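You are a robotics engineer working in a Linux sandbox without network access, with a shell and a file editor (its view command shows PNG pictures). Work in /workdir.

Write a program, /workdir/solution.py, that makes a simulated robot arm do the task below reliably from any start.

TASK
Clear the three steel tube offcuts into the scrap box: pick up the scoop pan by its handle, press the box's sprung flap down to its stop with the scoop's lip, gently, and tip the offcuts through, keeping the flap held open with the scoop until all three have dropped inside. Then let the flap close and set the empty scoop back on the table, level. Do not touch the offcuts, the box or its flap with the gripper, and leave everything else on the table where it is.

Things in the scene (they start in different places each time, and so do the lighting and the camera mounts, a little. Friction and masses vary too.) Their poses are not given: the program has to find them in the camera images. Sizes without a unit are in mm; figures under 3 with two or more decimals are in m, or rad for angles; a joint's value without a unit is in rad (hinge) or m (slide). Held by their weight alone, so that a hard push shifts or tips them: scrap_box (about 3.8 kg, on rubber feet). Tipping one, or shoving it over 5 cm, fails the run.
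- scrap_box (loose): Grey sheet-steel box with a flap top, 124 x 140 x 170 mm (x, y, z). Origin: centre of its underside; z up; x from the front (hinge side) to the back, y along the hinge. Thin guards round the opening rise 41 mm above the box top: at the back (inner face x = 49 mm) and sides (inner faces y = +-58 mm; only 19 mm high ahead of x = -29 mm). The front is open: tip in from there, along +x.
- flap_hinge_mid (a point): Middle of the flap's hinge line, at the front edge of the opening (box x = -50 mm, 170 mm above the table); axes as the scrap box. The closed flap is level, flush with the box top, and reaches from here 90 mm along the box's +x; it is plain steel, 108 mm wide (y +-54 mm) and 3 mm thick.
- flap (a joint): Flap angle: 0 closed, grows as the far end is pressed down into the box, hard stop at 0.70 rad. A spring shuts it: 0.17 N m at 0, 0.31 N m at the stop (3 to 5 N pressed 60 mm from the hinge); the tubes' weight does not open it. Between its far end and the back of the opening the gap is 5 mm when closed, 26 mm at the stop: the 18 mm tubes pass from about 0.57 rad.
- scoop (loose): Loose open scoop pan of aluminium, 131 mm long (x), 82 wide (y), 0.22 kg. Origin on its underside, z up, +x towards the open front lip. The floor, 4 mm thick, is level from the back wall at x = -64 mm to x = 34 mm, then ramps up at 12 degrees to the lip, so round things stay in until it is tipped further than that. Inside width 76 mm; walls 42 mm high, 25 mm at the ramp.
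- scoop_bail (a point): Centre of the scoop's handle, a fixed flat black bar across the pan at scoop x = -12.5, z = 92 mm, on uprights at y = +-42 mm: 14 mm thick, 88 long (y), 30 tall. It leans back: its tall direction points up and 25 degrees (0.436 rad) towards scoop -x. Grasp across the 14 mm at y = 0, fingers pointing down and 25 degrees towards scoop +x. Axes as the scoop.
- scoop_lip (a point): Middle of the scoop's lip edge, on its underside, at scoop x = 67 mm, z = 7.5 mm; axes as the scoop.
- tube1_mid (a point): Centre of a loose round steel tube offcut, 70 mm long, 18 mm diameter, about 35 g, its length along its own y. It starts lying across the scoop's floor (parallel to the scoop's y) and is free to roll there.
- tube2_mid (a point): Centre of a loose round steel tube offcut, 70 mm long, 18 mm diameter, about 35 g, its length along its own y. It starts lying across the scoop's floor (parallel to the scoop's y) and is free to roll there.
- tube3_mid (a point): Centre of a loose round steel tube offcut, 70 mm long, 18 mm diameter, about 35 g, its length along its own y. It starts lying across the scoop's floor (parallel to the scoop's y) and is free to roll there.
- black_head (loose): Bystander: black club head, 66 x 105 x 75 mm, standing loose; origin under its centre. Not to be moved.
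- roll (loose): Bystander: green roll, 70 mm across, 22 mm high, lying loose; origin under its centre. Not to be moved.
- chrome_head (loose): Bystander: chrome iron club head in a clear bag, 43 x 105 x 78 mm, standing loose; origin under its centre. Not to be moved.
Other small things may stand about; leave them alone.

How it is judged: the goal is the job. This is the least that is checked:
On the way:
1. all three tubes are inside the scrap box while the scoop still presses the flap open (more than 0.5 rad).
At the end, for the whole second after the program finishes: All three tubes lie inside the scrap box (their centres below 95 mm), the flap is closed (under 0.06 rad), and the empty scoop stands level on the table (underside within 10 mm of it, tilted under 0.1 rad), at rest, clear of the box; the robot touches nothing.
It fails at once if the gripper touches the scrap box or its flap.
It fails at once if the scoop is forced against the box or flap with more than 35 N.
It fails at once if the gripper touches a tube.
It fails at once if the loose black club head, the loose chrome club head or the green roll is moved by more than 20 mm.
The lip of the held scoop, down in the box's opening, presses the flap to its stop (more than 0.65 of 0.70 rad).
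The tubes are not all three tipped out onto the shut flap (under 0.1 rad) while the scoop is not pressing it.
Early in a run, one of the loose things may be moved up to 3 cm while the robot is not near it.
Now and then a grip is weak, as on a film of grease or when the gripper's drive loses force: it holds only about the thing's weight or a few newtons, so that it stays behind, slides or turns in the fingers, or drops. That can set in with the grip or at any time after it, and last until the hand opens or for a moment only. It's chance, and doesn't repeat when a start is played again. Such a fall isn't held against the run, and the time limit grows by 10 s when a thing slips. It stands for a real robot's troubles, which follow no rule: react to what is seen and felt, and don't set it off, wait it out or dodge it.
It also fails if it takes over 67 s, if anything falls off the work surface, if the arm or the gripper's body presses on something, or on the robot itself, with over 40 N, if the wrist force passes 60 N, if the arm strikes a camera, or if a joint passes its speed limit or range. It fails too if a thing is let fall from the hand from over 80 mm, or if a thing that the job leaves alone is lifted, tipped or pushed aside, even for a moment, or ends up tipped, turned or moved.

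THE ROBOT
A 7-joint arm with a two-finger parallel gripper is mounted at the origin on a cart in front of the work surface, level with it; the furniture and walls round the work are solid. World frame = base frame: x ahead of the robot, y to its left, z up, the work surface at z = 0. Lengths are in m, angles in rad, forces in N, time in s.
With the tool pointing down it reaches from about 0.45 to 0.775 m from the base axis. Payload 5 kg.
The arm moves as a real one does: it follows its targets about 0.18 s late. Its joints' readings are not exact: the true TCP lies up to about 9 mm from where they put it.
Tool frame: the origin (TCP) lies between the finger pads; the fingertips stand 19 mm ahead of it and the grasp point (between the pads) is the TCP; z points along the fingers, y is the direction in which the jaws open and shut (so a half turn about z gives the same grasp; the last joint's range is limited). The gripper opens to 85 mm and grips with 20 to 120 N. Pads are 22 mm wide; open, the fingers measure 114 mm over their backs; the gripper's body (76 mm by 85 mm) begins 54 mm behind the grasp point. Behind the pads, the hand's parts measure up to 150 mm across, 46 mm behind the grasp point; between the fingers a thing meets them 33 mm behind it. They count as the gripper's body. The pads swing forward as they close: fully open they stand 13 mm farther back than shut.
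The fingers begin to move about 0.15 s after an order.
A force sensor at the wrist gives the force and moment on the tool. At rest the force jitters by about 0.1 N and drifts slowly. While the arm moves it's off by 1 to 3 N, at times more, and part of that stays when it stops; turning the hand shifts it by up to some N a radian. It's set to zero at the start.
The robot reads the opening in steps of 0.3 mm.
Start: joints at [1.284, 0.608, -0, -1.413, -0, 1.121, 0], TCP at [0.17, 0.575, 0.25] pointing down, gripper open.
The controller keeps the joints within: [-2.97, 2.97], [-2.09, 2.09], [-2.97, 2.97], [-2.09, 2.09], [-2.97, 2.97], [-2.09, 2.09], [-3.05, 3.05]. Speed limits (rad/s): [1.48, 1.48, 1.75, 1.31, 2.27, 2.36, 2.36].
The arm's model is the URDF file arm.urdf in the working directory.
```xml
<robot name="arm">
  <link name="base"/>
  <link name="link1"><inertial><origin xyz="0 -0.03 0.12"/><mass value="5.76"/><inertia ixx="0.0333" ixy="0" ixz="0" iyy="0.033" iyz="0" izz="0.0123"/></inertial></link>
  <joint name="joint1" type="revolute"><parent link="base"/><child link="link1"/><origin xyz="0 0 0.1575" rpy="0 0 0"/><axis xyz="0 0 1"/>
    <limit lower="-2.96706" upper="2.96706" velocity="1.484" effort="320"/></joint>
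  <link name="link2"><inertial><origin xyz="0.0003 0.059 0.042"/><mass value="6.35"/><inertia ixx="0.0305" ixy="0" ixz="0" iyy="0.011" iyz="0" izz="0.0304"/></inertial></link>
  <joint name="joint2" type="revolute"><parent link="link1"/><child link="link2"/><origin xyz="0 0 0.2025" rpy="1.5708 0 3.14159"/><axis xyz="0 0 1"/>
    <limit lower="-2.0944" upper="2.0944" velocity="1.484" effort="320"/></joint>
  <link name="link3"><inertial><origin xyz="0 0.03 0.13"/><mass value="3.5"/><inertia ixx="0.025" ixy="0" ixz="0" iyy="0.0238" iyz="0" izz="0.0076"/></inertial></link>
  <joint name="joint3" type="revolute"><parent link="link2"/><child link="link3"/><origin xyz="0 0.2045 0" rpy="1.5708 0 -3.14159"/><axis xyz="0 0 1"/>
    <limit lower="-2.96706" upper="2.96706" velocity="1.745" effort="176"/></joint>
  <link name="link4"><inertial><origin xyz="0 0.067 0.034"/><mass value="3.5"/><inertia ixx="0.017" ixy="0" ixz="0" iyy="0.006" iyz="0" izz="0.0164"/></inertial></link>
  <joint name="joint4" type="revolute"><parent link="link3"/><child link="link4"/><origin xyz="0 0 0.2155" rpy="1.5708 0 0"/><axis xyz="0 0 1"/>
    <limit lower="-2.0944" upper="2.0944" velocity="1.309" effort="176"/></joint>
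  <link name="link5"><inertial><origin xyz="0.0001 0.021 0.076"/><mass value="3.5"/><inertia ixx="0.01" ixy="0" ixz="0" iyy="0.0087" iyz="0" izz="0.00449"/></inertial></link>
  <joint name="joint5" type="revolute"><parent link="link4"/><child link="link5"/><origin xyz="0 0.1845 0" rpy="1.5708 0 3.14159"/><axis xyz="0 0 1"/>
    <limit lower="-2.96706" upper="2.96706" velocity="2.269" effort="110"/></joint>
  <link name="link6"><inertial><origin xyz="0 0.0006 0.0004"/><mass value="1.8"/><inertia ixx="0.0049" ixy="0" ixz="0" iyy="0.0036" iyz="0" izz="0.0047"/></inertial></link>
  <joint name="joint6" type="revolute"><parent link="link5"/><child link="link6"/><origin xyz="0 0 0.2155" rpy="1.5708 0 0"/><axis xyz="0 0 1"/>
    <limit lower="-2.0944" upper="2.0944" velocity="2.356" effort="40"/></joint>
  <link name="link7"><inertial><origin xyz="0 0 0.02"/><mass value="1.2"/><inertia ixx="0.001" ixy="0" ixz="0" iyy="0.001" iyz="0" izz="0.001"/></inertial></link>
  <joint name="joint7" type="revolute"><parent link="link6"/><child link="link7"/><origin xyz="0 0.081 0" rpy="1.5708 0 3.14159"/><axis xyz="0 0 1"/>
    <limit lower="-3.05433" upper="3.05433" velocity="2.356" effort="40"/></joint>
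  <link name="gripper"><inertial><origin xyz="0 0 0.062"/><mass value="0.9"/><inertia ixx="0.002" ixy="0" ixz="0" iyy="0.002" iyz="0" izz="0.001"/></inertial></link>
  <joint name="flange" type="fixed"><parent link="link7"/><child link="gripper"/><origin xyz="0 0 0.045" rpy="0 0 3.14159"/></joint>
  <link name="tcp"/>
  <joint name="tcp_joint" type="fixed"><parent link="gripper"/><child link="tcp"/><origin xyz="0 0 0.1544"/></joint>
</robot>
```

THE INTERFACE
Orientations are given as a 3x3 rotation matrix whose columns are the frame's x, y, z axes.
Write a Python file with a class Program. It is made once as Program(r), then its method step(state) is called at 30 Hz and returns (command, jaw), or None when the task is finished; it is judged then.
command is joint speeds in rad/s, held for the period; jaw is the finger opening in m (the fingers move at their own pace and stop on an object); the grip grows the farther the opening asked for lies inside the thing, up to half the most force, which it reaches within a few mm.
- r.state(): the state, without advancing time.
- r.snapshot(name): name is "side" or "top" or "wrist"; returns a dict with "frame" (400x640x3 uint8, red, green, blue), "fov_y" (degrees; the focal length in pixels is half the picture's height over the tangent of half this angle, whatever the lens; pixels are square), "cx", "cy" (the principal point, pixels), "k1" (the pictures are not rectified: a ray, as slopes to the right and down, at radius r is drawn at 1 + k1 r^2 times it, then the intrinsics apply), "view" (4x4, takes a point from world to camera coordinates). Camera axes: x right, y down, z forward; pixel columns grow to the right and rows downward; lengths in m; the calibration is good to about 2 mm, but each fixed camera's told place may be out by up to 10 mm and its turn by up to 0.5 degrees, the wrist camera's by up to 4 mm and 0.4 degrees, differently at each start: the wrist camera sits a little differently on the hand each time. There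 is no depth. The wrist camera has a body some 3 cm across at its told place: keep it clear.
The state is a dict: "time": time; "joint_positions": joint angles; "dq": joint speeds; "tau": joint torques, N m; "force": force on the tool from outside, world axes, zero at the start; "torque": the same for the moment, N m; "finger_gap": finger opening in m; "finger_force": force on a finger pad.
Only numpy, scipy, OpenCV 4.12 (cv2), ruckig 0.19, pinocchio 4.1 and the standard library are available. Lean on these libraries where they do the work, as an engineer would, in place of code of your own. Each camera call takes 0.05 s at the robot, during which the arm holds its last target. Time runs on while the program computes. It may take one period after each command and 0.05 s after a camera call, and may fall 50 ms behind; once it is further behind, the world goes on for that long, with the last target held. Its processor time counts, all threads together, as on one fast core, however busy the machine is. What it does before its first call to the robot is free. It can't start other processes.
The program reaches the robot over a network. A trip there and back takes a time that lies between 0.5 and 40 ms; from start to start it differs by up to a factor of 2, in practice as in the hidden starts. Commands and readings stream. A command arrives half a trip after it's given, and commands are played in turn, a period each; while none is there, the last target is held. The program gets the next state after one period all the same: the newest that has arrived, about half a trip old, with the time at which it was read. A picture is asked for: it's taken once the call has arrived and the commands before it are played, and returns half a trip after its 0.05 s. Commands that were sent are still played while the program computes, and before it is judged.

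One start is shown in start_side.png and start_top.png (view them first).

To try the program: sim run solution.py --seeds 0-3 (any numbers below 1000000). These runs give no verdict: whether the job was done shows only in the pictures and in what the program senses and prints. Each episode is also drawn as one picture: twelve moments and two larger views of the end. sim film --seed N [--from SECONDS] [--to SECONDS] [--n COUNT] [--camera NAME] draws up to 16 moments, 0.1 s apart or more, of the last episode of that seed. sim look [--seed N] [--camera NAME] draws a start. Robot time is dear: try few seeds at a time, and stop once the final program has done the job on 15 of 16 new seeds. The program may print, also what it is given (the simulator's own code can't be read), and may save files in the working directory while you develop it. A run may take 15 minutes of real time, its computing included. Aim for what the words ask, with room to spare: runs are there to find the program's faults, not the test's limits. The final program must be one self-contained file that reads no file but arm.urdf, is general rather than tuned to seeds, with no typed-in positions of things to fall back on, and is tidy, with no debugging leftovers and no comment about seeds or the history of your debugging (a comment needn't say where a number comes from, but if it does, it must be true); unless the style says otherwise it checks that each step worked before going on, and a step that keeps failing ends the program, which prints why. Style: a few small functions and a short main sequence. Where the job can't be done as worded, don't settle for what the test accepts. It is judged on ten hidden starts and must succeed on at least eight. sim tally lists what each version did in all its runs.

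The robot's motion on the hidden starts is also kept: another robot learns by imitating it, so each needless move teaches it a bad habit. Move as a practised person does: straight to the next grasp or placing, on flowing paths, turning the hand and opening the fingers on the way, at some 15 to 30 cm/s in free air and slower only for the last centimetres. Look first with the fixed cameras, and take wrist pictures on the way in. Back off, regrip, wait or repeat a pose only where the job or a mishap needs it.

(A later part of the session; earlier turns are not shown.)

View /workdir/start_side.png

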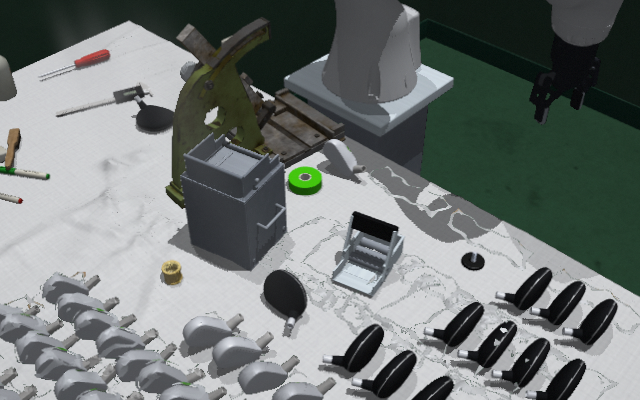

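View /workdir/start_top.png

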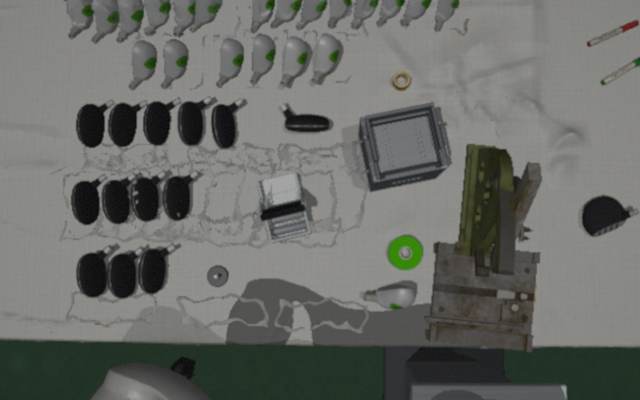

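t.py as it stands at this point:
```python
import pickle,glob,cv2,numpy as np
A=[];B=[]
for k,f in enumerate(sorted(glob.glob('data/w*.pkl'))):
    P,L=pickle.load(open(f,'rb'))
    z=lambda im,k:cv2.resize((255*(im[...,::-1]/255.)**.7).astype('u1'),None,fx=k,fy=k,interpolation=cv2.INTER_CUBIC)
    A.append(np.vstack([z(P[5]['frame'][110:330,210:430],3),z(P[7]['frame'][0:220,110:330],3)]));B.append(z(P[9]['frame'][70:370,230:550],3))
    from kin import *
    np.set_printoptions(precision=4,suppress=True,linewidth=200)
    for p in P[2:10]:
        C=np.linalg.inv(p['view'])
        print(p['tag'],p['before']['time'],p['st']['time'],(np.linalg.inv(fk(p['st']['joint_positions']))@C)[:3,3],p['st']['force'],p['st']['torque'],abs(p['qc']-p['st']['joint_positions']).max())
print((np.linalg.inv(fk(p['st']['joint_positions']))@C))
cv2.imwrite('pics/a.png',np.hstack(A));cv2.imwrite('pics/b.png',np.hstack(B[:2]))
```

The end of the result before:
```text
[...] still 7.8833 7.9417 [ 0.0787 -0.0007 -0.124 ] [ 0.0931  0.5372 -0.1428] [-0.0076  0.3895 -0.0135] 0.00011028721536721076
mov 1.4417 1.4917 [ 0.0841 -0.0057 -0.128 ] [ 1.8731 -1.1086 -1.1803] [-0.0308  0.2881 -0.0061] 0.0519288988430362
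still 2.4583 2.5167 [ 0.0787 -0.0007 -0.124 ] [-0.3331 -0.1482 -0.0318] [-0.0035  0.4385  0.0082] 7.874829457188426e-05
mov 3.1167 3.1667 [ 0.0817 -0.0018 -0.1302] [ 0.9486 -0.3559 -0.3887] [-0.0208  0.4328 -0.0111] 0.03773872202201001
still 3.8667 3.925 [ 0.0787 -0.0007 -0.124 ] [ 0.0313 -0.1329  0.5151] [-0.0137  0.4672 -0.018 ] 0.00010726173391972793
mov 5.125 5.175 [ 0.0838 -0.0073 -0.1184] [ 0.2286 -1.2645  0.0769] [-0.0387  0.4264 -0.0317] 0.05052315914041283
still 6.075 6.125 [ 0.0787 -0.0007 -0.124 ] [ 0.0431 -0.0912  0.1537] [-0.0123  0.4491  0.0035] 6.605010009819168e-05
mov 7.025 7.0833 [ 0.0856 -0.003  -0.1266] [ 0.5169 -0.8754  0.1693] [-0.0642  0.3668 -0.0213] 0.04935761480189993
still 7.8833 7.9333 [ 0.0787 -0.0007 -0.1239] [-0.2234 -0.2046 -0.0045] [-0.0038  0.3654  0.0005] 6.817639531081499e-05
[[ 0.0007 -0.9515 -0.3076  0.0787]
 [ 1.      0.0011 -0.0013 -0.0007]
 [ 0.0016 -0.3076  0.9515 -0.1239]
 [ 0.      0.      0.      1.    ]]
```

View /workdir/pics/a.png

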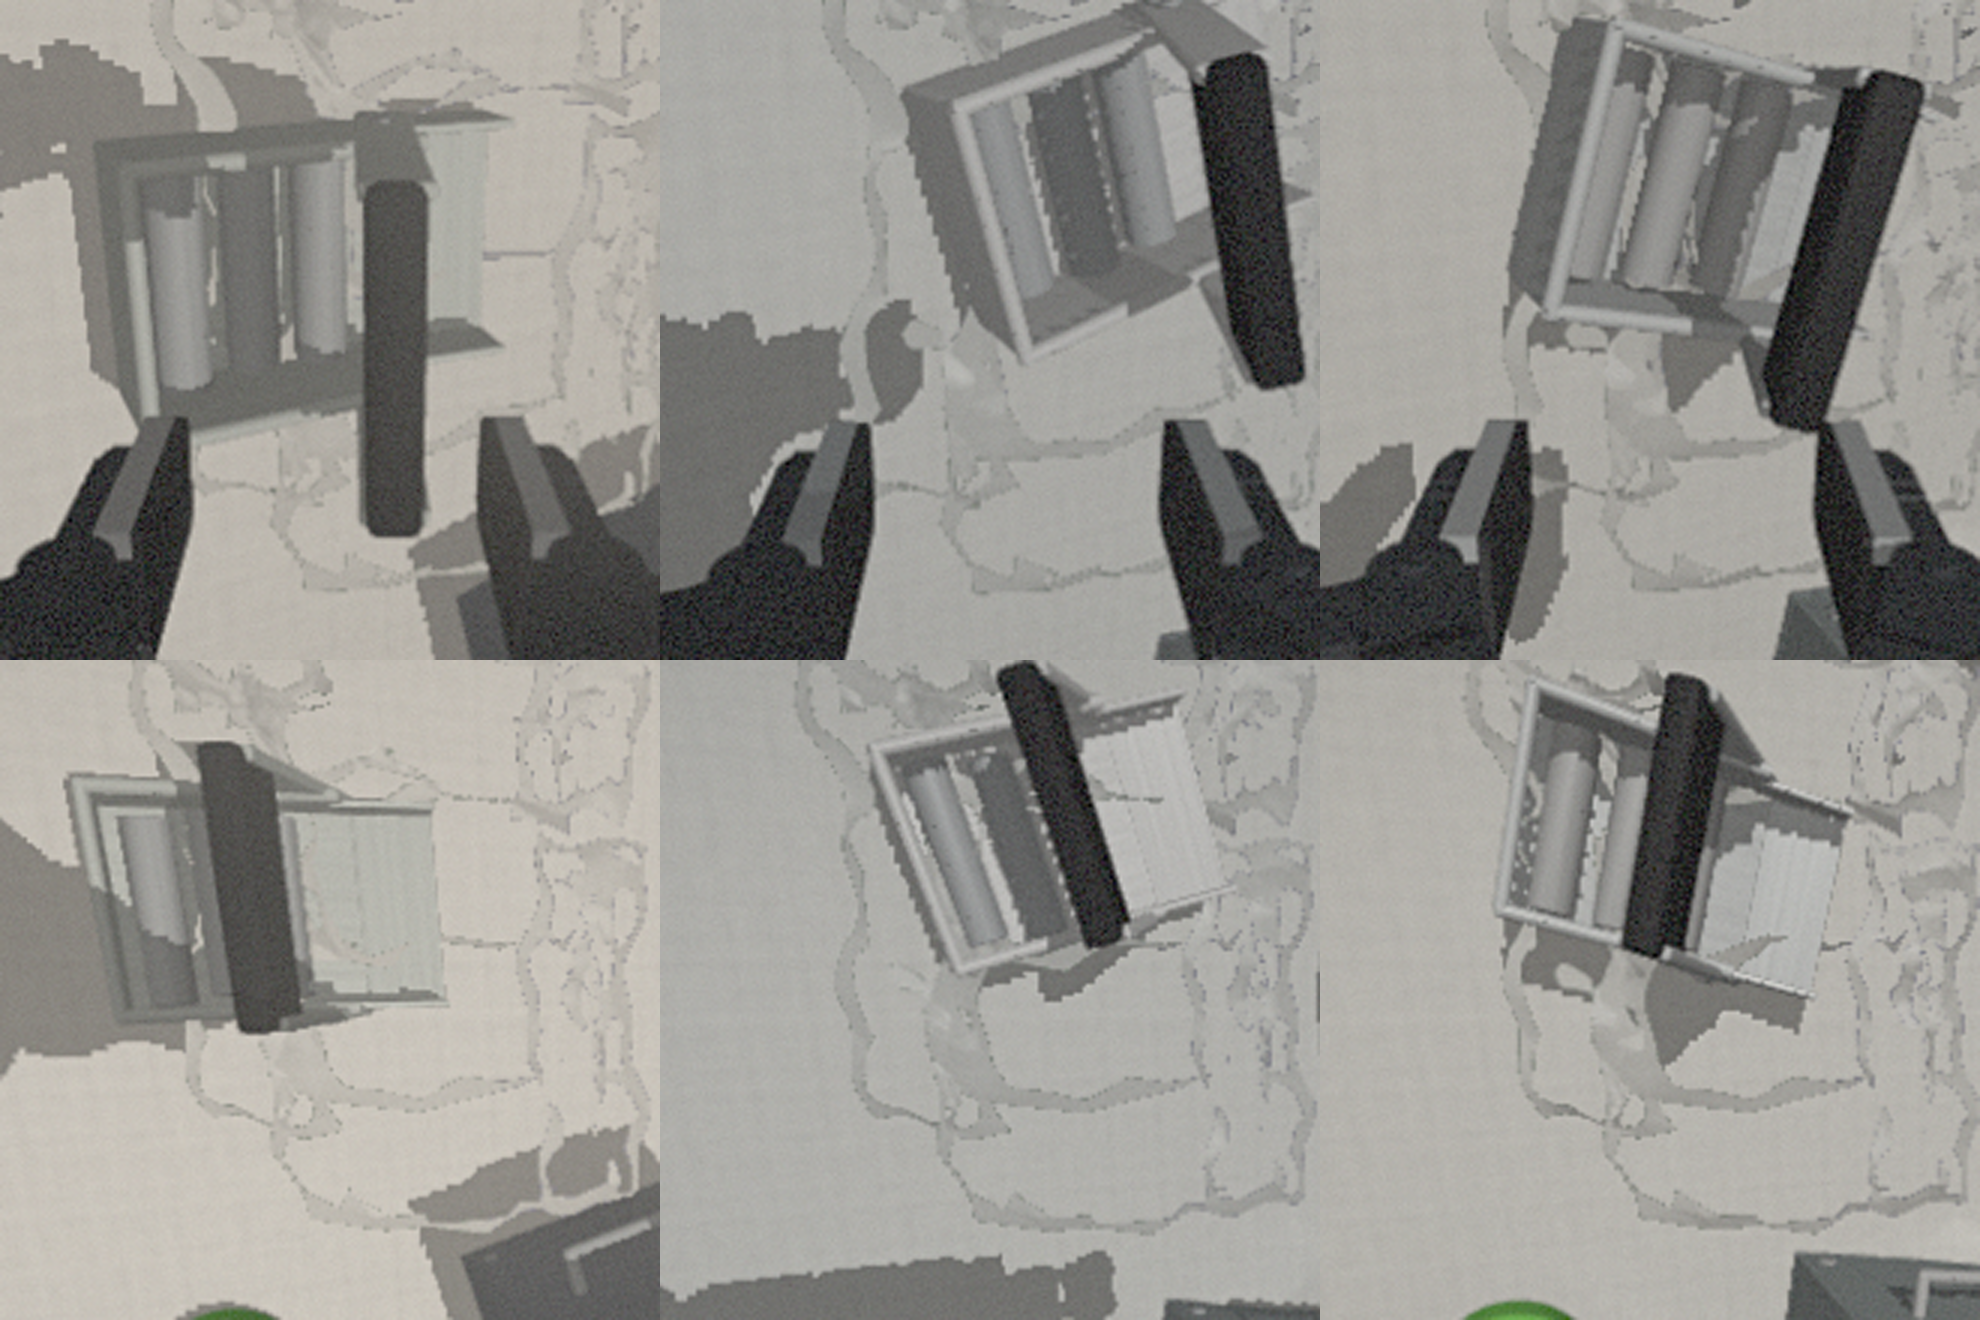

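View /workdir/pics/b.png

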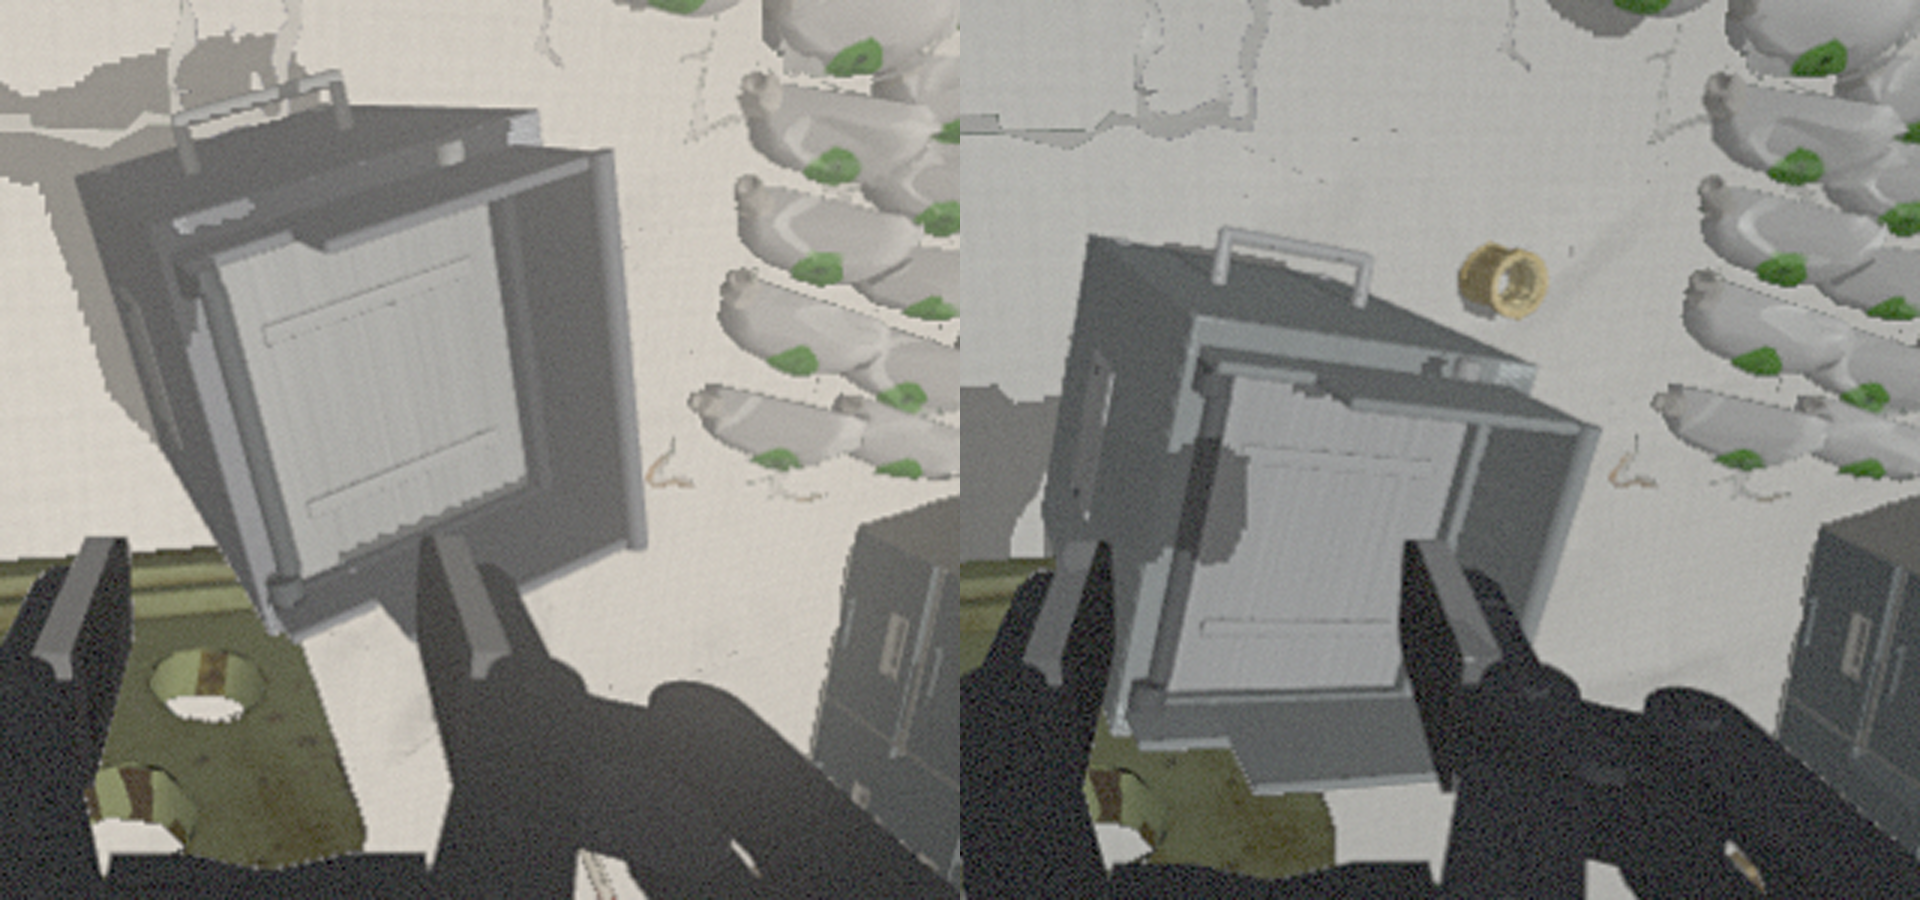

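```bash
cd /workdir; cat > vis.py <<'E'
import itertools
import cv2
import numpy as np
import pinocchio as pin
from scipy.spatial.transform import Rotation
cv2.setNumThreads(1)
inv = np.linalg.inv

def pose(x=0, y=0, z=0, yaw=0, pitch=0, roll=0):
    T = np.eye(4)
    T[:3, :3] = pin.rpy.rpyToMatrix(roll, pitch, yaw)
    T[:3, 3] = x, y, z
    return T

def coords(T):
    return np.r_[T[:3, 3], pin.rpy.matrixToRpy(T[:3, :3])[::-1]]

def apply(T, points):
    return points @ T[:3, :3].T + T[:3, 3]

def block(xs, ys, zs, frame=np.eye(4)):
    """A cuboid between bounds in mm, as the map from the unit cube onto it."""
    low, high = np.sort([xs, ys, zs]).T / 1000
    return frame @ pose(*(low + high) / 2) @ np.diag(np.r_[(high - low) / 2, 1])

def pair(xs, ys, zs, frame=np.eye(4)):
    return [block(xs, side * np.array(ys), zs, frame) for side in (1, -1)]

def hidden(points, eye, blocks):
    """Which points have a block between them and the eye."""
    to_cube = inv(blocks)
    start = (to_cube[:, :3, :3] @ eye + to_cube[:, :3, 3])[:, :, None]
    ray = to_cube[:, :3, :3] @ (points - eye).T + 1e-9
    a, b = (-1 - start) / ray, (1 - start) / ray
    enter, leave = np.minimum(a, b).max(1), np.maximum(a, b).min(1)
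    return ((np.minimum(leave, 1) - np.maximum(enter, 0)) > 2e-3).any(0)

class Shape:
    def __init__(self, blocks, spacing):
        self.blocks = np.array(blocks)
        points, tangents = [], []
        for i, B in enumerate(blocks):
            others = inv(np.delete(self.blocks, i, 0))
            for axis, a, b in itertools.product(range(3), (-1, 1), (-1, 1)):
                half = np.linalg.norm(B[:3, axis])
                n = int(2 * half / spacing)
                p = apply(B, np.roll(np.c_[np.linspace(-1, 1, 2 * n + 1)[1::2], [a] * n, [b] * n], axis, 1))
                free = (abs(others[:, :3, :3] @ p.T + others[:, :3, 3:]).max(1) > 1.001).all(0)
                points += list(p[free])
                tangents += [B[:3, axis] / half] * free.sum()
        self.points, self.tangents = np.array(points), np.array(tangents)

BAIL = pose(-.0125, 0, .092, pitch=-.436)
RAMP = pose(.034, pitch=-.21)
def make(b={},s={}):
    b=dict(dict(hx=62,hy=70,top=170,gx=53.5,gy=62,gz=211,lx=-55,lz=189,fx=-46,fe=40,fy=54,sx=-29,z0=2,ix=49,iy=58),**b)
    s=dict(dict(bx=-64,wy=41,wz=43,ry=42,rb=-65,rz=25,ux=7,uy=44,hx=7,hy=44,hz=15,lip=34,ri=37,rbi=-60),**s)
    BOX = Shape([block((-b['hx'], b['hx']), (-b['hy'], b['hy']), (b['z0'], b['top'])), block((b['fx'], b['fe']), (-b['fy'], b['fy']), (169, 170.2)),
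             block((b['ix'], b['gx']), (-b['gy'], b['gy']), (170, b['gz'])), *pair((b['sx'], b['gx']), (b['iy'], b['gy']), (170, b['gz'])),
             *pair((b['lx'], b['sx']), (b['iy'], b['gy']), (170, b['lz']))], .009)
    SCOOP = Shape([block((-s['hx'], s['hx']), (-s['hy'], s['hy']), (-s['hz'], s['hz']), BAIL), *pair((-s['ux'], s['ux']), (41, s['uy']), (-88, 0), BAIL),
               block((s['bx'], 34), (-41, 41), (0, 4)), block((0, s['lip']), (-41, 41), (0, 4), RAMP),
               block((s['bx'], s['rbi']), (-41, 41), (0, s['wz'])), *pair((s['bx'], 34), (s['ri'], s['wy']), (0, s['wz'])),
               *pair((0, s['lip']), (38, 41), (0, s['rz']), RAMP)], .006)
    return BOX,SCOOP,b,s
BOX,SCOOP,B0,S0=make()

def hand_blocks(gap):
    g = 500 * gap
    return np.array([block((-38, 38), (-45, 45), (-150, -50)), *pair((-13, 13), (g - 1, g + 16), (-25, 21)),
                     *pair((-20, 20), (g - 1, g + 30), (-50, -20)), *pair((-20, 20), (0, 78), (-100, -40))])

class Picture:
    def __init__(self, shot, screens=()):
        self.view, self.screens = shot["view"], list(screens)
        self.eye = inv(self.view)[:3, 3]
        self.focal = shot["frame"].shape[0] / 2 / np.tan(np.radians(shot["fov_y"]) / 2)
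        self.centre, self.k1 = np.array([shot["cx"], shot["cy"]]), shot["k1"]
        self.shade = cv2.log(cv2.cvtColor(shot["frame"], cv2.COLOR_RGB2GRAY).astype("f4") + 25)
        smooth = cv2.GaussianBlur(self.shade, (0, 0), .8)
        self.slope = cv2.merge([cv2.Sobel(smooth, -1, 1, 0, scale=1 / 8), cv2.Sobel(smooth, -1, 0, 1, scale=1 / 8)])

    def project(self, points):
        p = apply(self.view, points)
        ray = p[..., :2] / p[..., 2:]
        return self.focal * ray * (1 + self.k1 * (ray ** 2).sum(-1, keepdims=True)) + self.centre

    def visible(self, shape, T):
        p = apply(T, shape.points)
        seen = ~hidden(p, self.eye, np.array([*T @ shape.blocks, *self.screens]))
        seen &= (abs(self.project(p) - self.centre) < self.centre - 10).all(1)
        return shape.points[seen], shape.tangents[seen]

    def outline(self, edges, T):
        """Pixels and normals of edge points, and how the pixels move with the pose (shift, turn)."""
        p = apply(T, edges[0])
        uv = self.project(p)
        shift = np.stack([self.project(p + d) - uv for d in 1e-5 * np.eye(3)], -1) / 1e-5
        along = np.einsum("nij,nj->ni", shift, edges[1] @ T[:3, :3].T)
        normal = along[:, ::-1] * [1, -1] / np.linalg.norm(along, axis=1, keepdims=True)
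        return uv, normal, np.concatenate([shift, np.cross((p - T[:3, 3])[:, None], shift)], 2)

    def contrast(self, pixels, normal):
        """Strength (0 to 1) of an edge with each row's normal at that row's pixels."""
        g = cv2.remap(self.slope, pixels.astype("f4"), None, cv2.INTER_LINEAR)
        nx, ny = normal.astype("f4").T[:, :, None]
        across = np.maximum(abs(g[..., 0] * nx + g[..., 1] * ny) - abs(g[..., 0] * ny - g[..., 1] * nx), 0)
        return across / (across + .03), across

def sweep(shape, T, pic, span, turns, step=.003):
    """Best edge match among level shifts up to `span` and the given turns."""
    d = np.arange(-span, span + 1e-6, step)
    shifts = np.array(list(itertools.product(d, d)), "f4")
    edges = [e[::2] for e in pic.visible(shape, T)]
    best = -1, T
    for turn in turns:
        U = T @ pose(yaw=turn)
        uv, normal, J = pic.outline(edges, U)
        pixels = uv.astype("f4")[:, None] + shifts @ J[:, :, :2].transpose(0, 2, 1).astype("f4")
        score = pic.contrast(pixels, normal)[0].mean(0)
        if score.max() > best[0]:
            best = score.max(), pose(*shifts[score.argmax()]) @ U
    return best[1]

def fit(shape, T, pics, slack, widths=(2.5, 2, 1.5, 1.2, 1, 1, 1)):
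    """Pull the shape's edges onto the pictures'. Returns the pose and the mean edge strength."""
    edges = [pic.visible(shape, T) for pic in pics]
    offsets = np.arange(-6, 6.1, .5)
    T, moved, prior = T.copy(), np.zeros(6), np.diag(1 / np.square(slack))
    for width in widths:
        H, b, scores = prior.copy(), -prior @ moved, []
        for pic, e in zip(pics, edges):
            uv, normal, J = pic.outline(e, T)
            strength, raw = pic.contrast(uv[:, None] + offsets[:, None] * normal[:, None], normal)
            peak = np.zeros_like(raw)
            peak[:, 1:-1] = (raw[:, 1:-1] >= raw[:, :-2]) & (raw[:, 1:-1] > raw[:, 2:])
            w = peak * strength ** 2 * np.exp(-.5 * (offsets / width) ** 2)
            w /= w.sum(1, keepdims=True) + .15
            A = np.einsum("ni,nij->nj", normal, J)
            H += A.T @ (A * w.sum(1)[:, None]) / 4
            b += A.T @ (w @ offsets) / 4
            scores += list(strength[:, len(offsets) // 2])
        step = np.linalg.solve(H, b)
        moved += step
        T[:3, 3] += step[:3]
        T[:3, :3] = pin.exp3(step[3:]) @ T[:3, :3]
    return T, np.mean(scores)

FLAT = np.array([.02, .02, 1e-5, 1e-5, 1e-5, .1])
UPRIGHT = np.array([.02, .02, .01, .005, .005, .1])

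def candidates(pic, height, patches, count=3, cell=.004):
    X, Y = np.mgrid[.2:.86:cell, -.3:.8:cell]
    plan = cv2.remap(pic.shade, pic.project(np.dstack([X, Y, 0 * X + height])).astype("f4"), None,
                     cv2.INTER_LINEAR, borderMode=cv2.BORDER_REPLICATE)
    half = int(np.hypot(*patches[0][:2]) / cell)
    a, b = np.mgrid[-half:half + 1, -half:half + 1] * cell
    yaws, scores = np.radians(np.arange(-90, 90, 9)), []
    for yaw in yaws:
        u, v = abs(a * np.cos(yaw) + b * np.sin(yaw)), abs(b * np.cos(yaw) - a * np.sin(yaw))
        zone = sum((u < hx) & (v < hy) for hx, hy, _ in patches)
        kernel = sum(w * (zone == i) / (zone == i).sum() for i, (_, _, w) in enumerate(patches, 1))
        scores.append(cv2.filter2D(plan, -1, kernel.astype("f4")))
    scores = np.array(scores)
    best = scores.max(0) * (abs(np.hypot(X, Y) - .61) < .17)
    for _ in range(count):
        i, j = np.unravel_index(best.argmax(), best.shape)
        yield pose(X[i, j], Y[i, j], yaw=yaws[scores[:, i, j].argmax()])
        best[np.hypot(X - X[i, j], Y - Y[i, j]) < .05] = 0
BOXP=(.175,[(.085,.09,.4),(.062,.07,-1),(.042,.052,.6)])
BARP=(.092,[(.026,.058,1),(.012,.044,-1)])

def draw(shot,items,k=3,size=(220,220)):
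    im=cv2.resize((255*(shot['frame'][...,::-1]/255.)**.7).astype('u1'),None,fx=k,fy=k,interpolation=cv2.INTER_CUBIC)
    for pic,shape,T in items:
        uv=pic.project(apply(T,pic.visible(shape,T)[0]))
        for p in uv: cv2.circle(im,tuple(np.round(((p+.5)*k-.5)*8).astype(int).tolist()),10,(0,0,255) if len(shape.blocks)>7 else (0,255,0),-1,cv2.LINE_AA,3)
    c=(uv.max(0)+uv.min(0))/2*k
    return cv2.getRectSubPix(im,(size[0]*k,size[1]*k),(float(c[0]),float(c[1])))
def grid(T,n):
    T=T+[0*T[0]]*(-len(T)%n)
    return np.vstack([np.hstack(T[i:i+n]) for i in range(0,len(T),n)])
E
cat > t.py <<'E'
from vis import *
import pickle,time
np.set_printoptions(precision=3,suppress=True,linewidth=200)
I=[];K=[]
for i in range(12):
    d=pickle.load(open(f'data/s{i}.pkl','rb'));t=time.process_time();top,side=Picture(d['top']),Picture(d['side'])
    for shape,P,off,turns in((BOX,BOXP,0,(0,1.57)),(SCOOP,BARP,.0125,(0,))):
        R=[]
        for T in candidates(top,*P):
          for tu in turns:
            U=T@pose(yaw=-tu*np.sign(coords(T)[3]))@pose(off)
            A,a=fit(shape,sweep(shape,U,top,.009,(-.1,-.05,0,.05,.1)),[top],FLAT)
            B,b=fit(shape,sweep(shape,A,side,.03,(0,)),[side],FLAT)
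            R.append((a+b,a,b,A,B))
        R.sort(key=lambda r:-r[0]);_,a,b,A,B=R[0]
        print(i,coords(A)[[0,1,3]],(coords(B)-coords(A))[[0,1,3]],np.array([r[1:3] for r in R[:3]]).ravel(),round(time.process_time()-t,2))
        if i<4:I+=[draw(d['top'],[(top,shape,A)],4,(120,120)),draw(d['side'],[(side,shape,B)],4,(120,120))]
cv2.imwrite('pics/a.png',grid(I,4))
E
OMP_NUM_THREADS=1 python t.py
```

View /workdir/pics/a.png

```text
0 [0.588 0.21  0.256] [ 0.006 -0.014 -0.007] [0.687 0.699 0.49  0.404 0.192 0.253] 0.11
0 [0.465 0.415 0.005] [ 0.005 -0.012  0.009] [0.504 0.619 0.415 0.279 0.317 0.302] 0.22
1 [ 0.587  0.153 -0.181] [0.014 0.017 0.   ] [0.669 0.659 0.472 0.497 0.166 0.168] 0.1
1 [ 0.509  0.424 -0.257] [ 0.015  0.011 -0.002] [0.568 0.488 0.359 0.324 0.26  0.277] 0.2
2 [0.567 0.138 0.08 ] [-0.004  0.007 -0.017] [0.668 0.641 0.668 0.641 0.156 0.183] 0.1
2 [ 0.45   0.392 -0.153] [-0.001  0.013 -0.029] [0.474 0.594 0.365 0.254 0.291 0.266] 0.2
3 [ 0.609  0.149 -0.227] [-0.003  0.009  0.011] [0.652 0.667 0.439 0.484 0.177 0.197] 0.1
3 [0.528 0.433 0.251] [-0.009  0.008  0.045] [0.512 0.561 0.363 0.245 0.254 0.227] 0.2
4 [ 0.616  0.17  -0.185] [ 0.015 -0.005  0.001] [0.701 0.687 0.467 0.477 0.23  0.195] 0.1
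4 [ 0.503  0.398 -0.144] [ 0.002 -0.001 -0.018] [0.445 0.584 0.402 0.329 0.307 0.256] 0.18
5 [ 0.614  0.187 -0.086] [ 0.005 -0.    -0.003] [0.727 0.708 0.51  0.477 0.209 0.204] 0.1
5 [ 0.446  0.399 -0.248] [ 0.002  0.    -0.023] [0.447 0.639 0.36  0.264 0.334 0.289] 0.18
6 [ 0.598  0.151 -0.035] [ 0.002  0.016 -0.002] [0.681 0.684 0.681 0.684 0.197 0.201] 0.1
6 [ 0.539  0.411 -0.012] [ 0.006  0.019 -0.049] [0.434 0.585 0.324 0.256 0.286 0.249] 0.18
7 [ 0.607  0.194 -0.105] [-0.001  0.001 -0.007] [0.693 0.715 0.503 0.484 0.167 0.193] 0.1
7 [0.463 0.427 0.357] [0.006 0.006 0.022] [0.44  0.602 0.371 0.224 0.314 0.261] 0.18
8 [0.583 0.195 0.162] [-0.009 -0.01   0.013] [0.714 0.63  0.484 0.404 0.201 0.188] 0.1
8 [ 0.527  0.394 -0.033] [-0.009 -0.005  0.013] [0.498 0.582 0.37  0.306 0.37  0.251] 0.18
9 [ 0.626  0.15  -0.165] [0.003 0.007 0.015] [0.695 0.608 0.436 0.407 0.202 0.179] 0.1
9 [0.492 0.388 0.36 ] [-0.002  0.007  0.017] [0.438 0.587 0.242 0.29  0.297 0.223] 0.18
10 [0.63  0.154 0.165] [0.002 0.01  0.011] [0.707 0.676 0.497 0.475 0.209 0.188] 0.1
10 [0.523 0.438 0.415] [-0.004  0.006  0.031] [0.51  0.62  0.363 0.246 0.329 0.228] 0.18
11 [ 0.557  0.165 -0.205] [ 0.023 -0.008 -0.002] [0.659 0.566 0.452 0.415 0.214 0.126] 0.1
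11 [ 0.443  0.432 -0.169] [ 0.022 -0.005 -0.021] [0.503 0.422 0.387 0.238 0.32  0.258] 0.18
```

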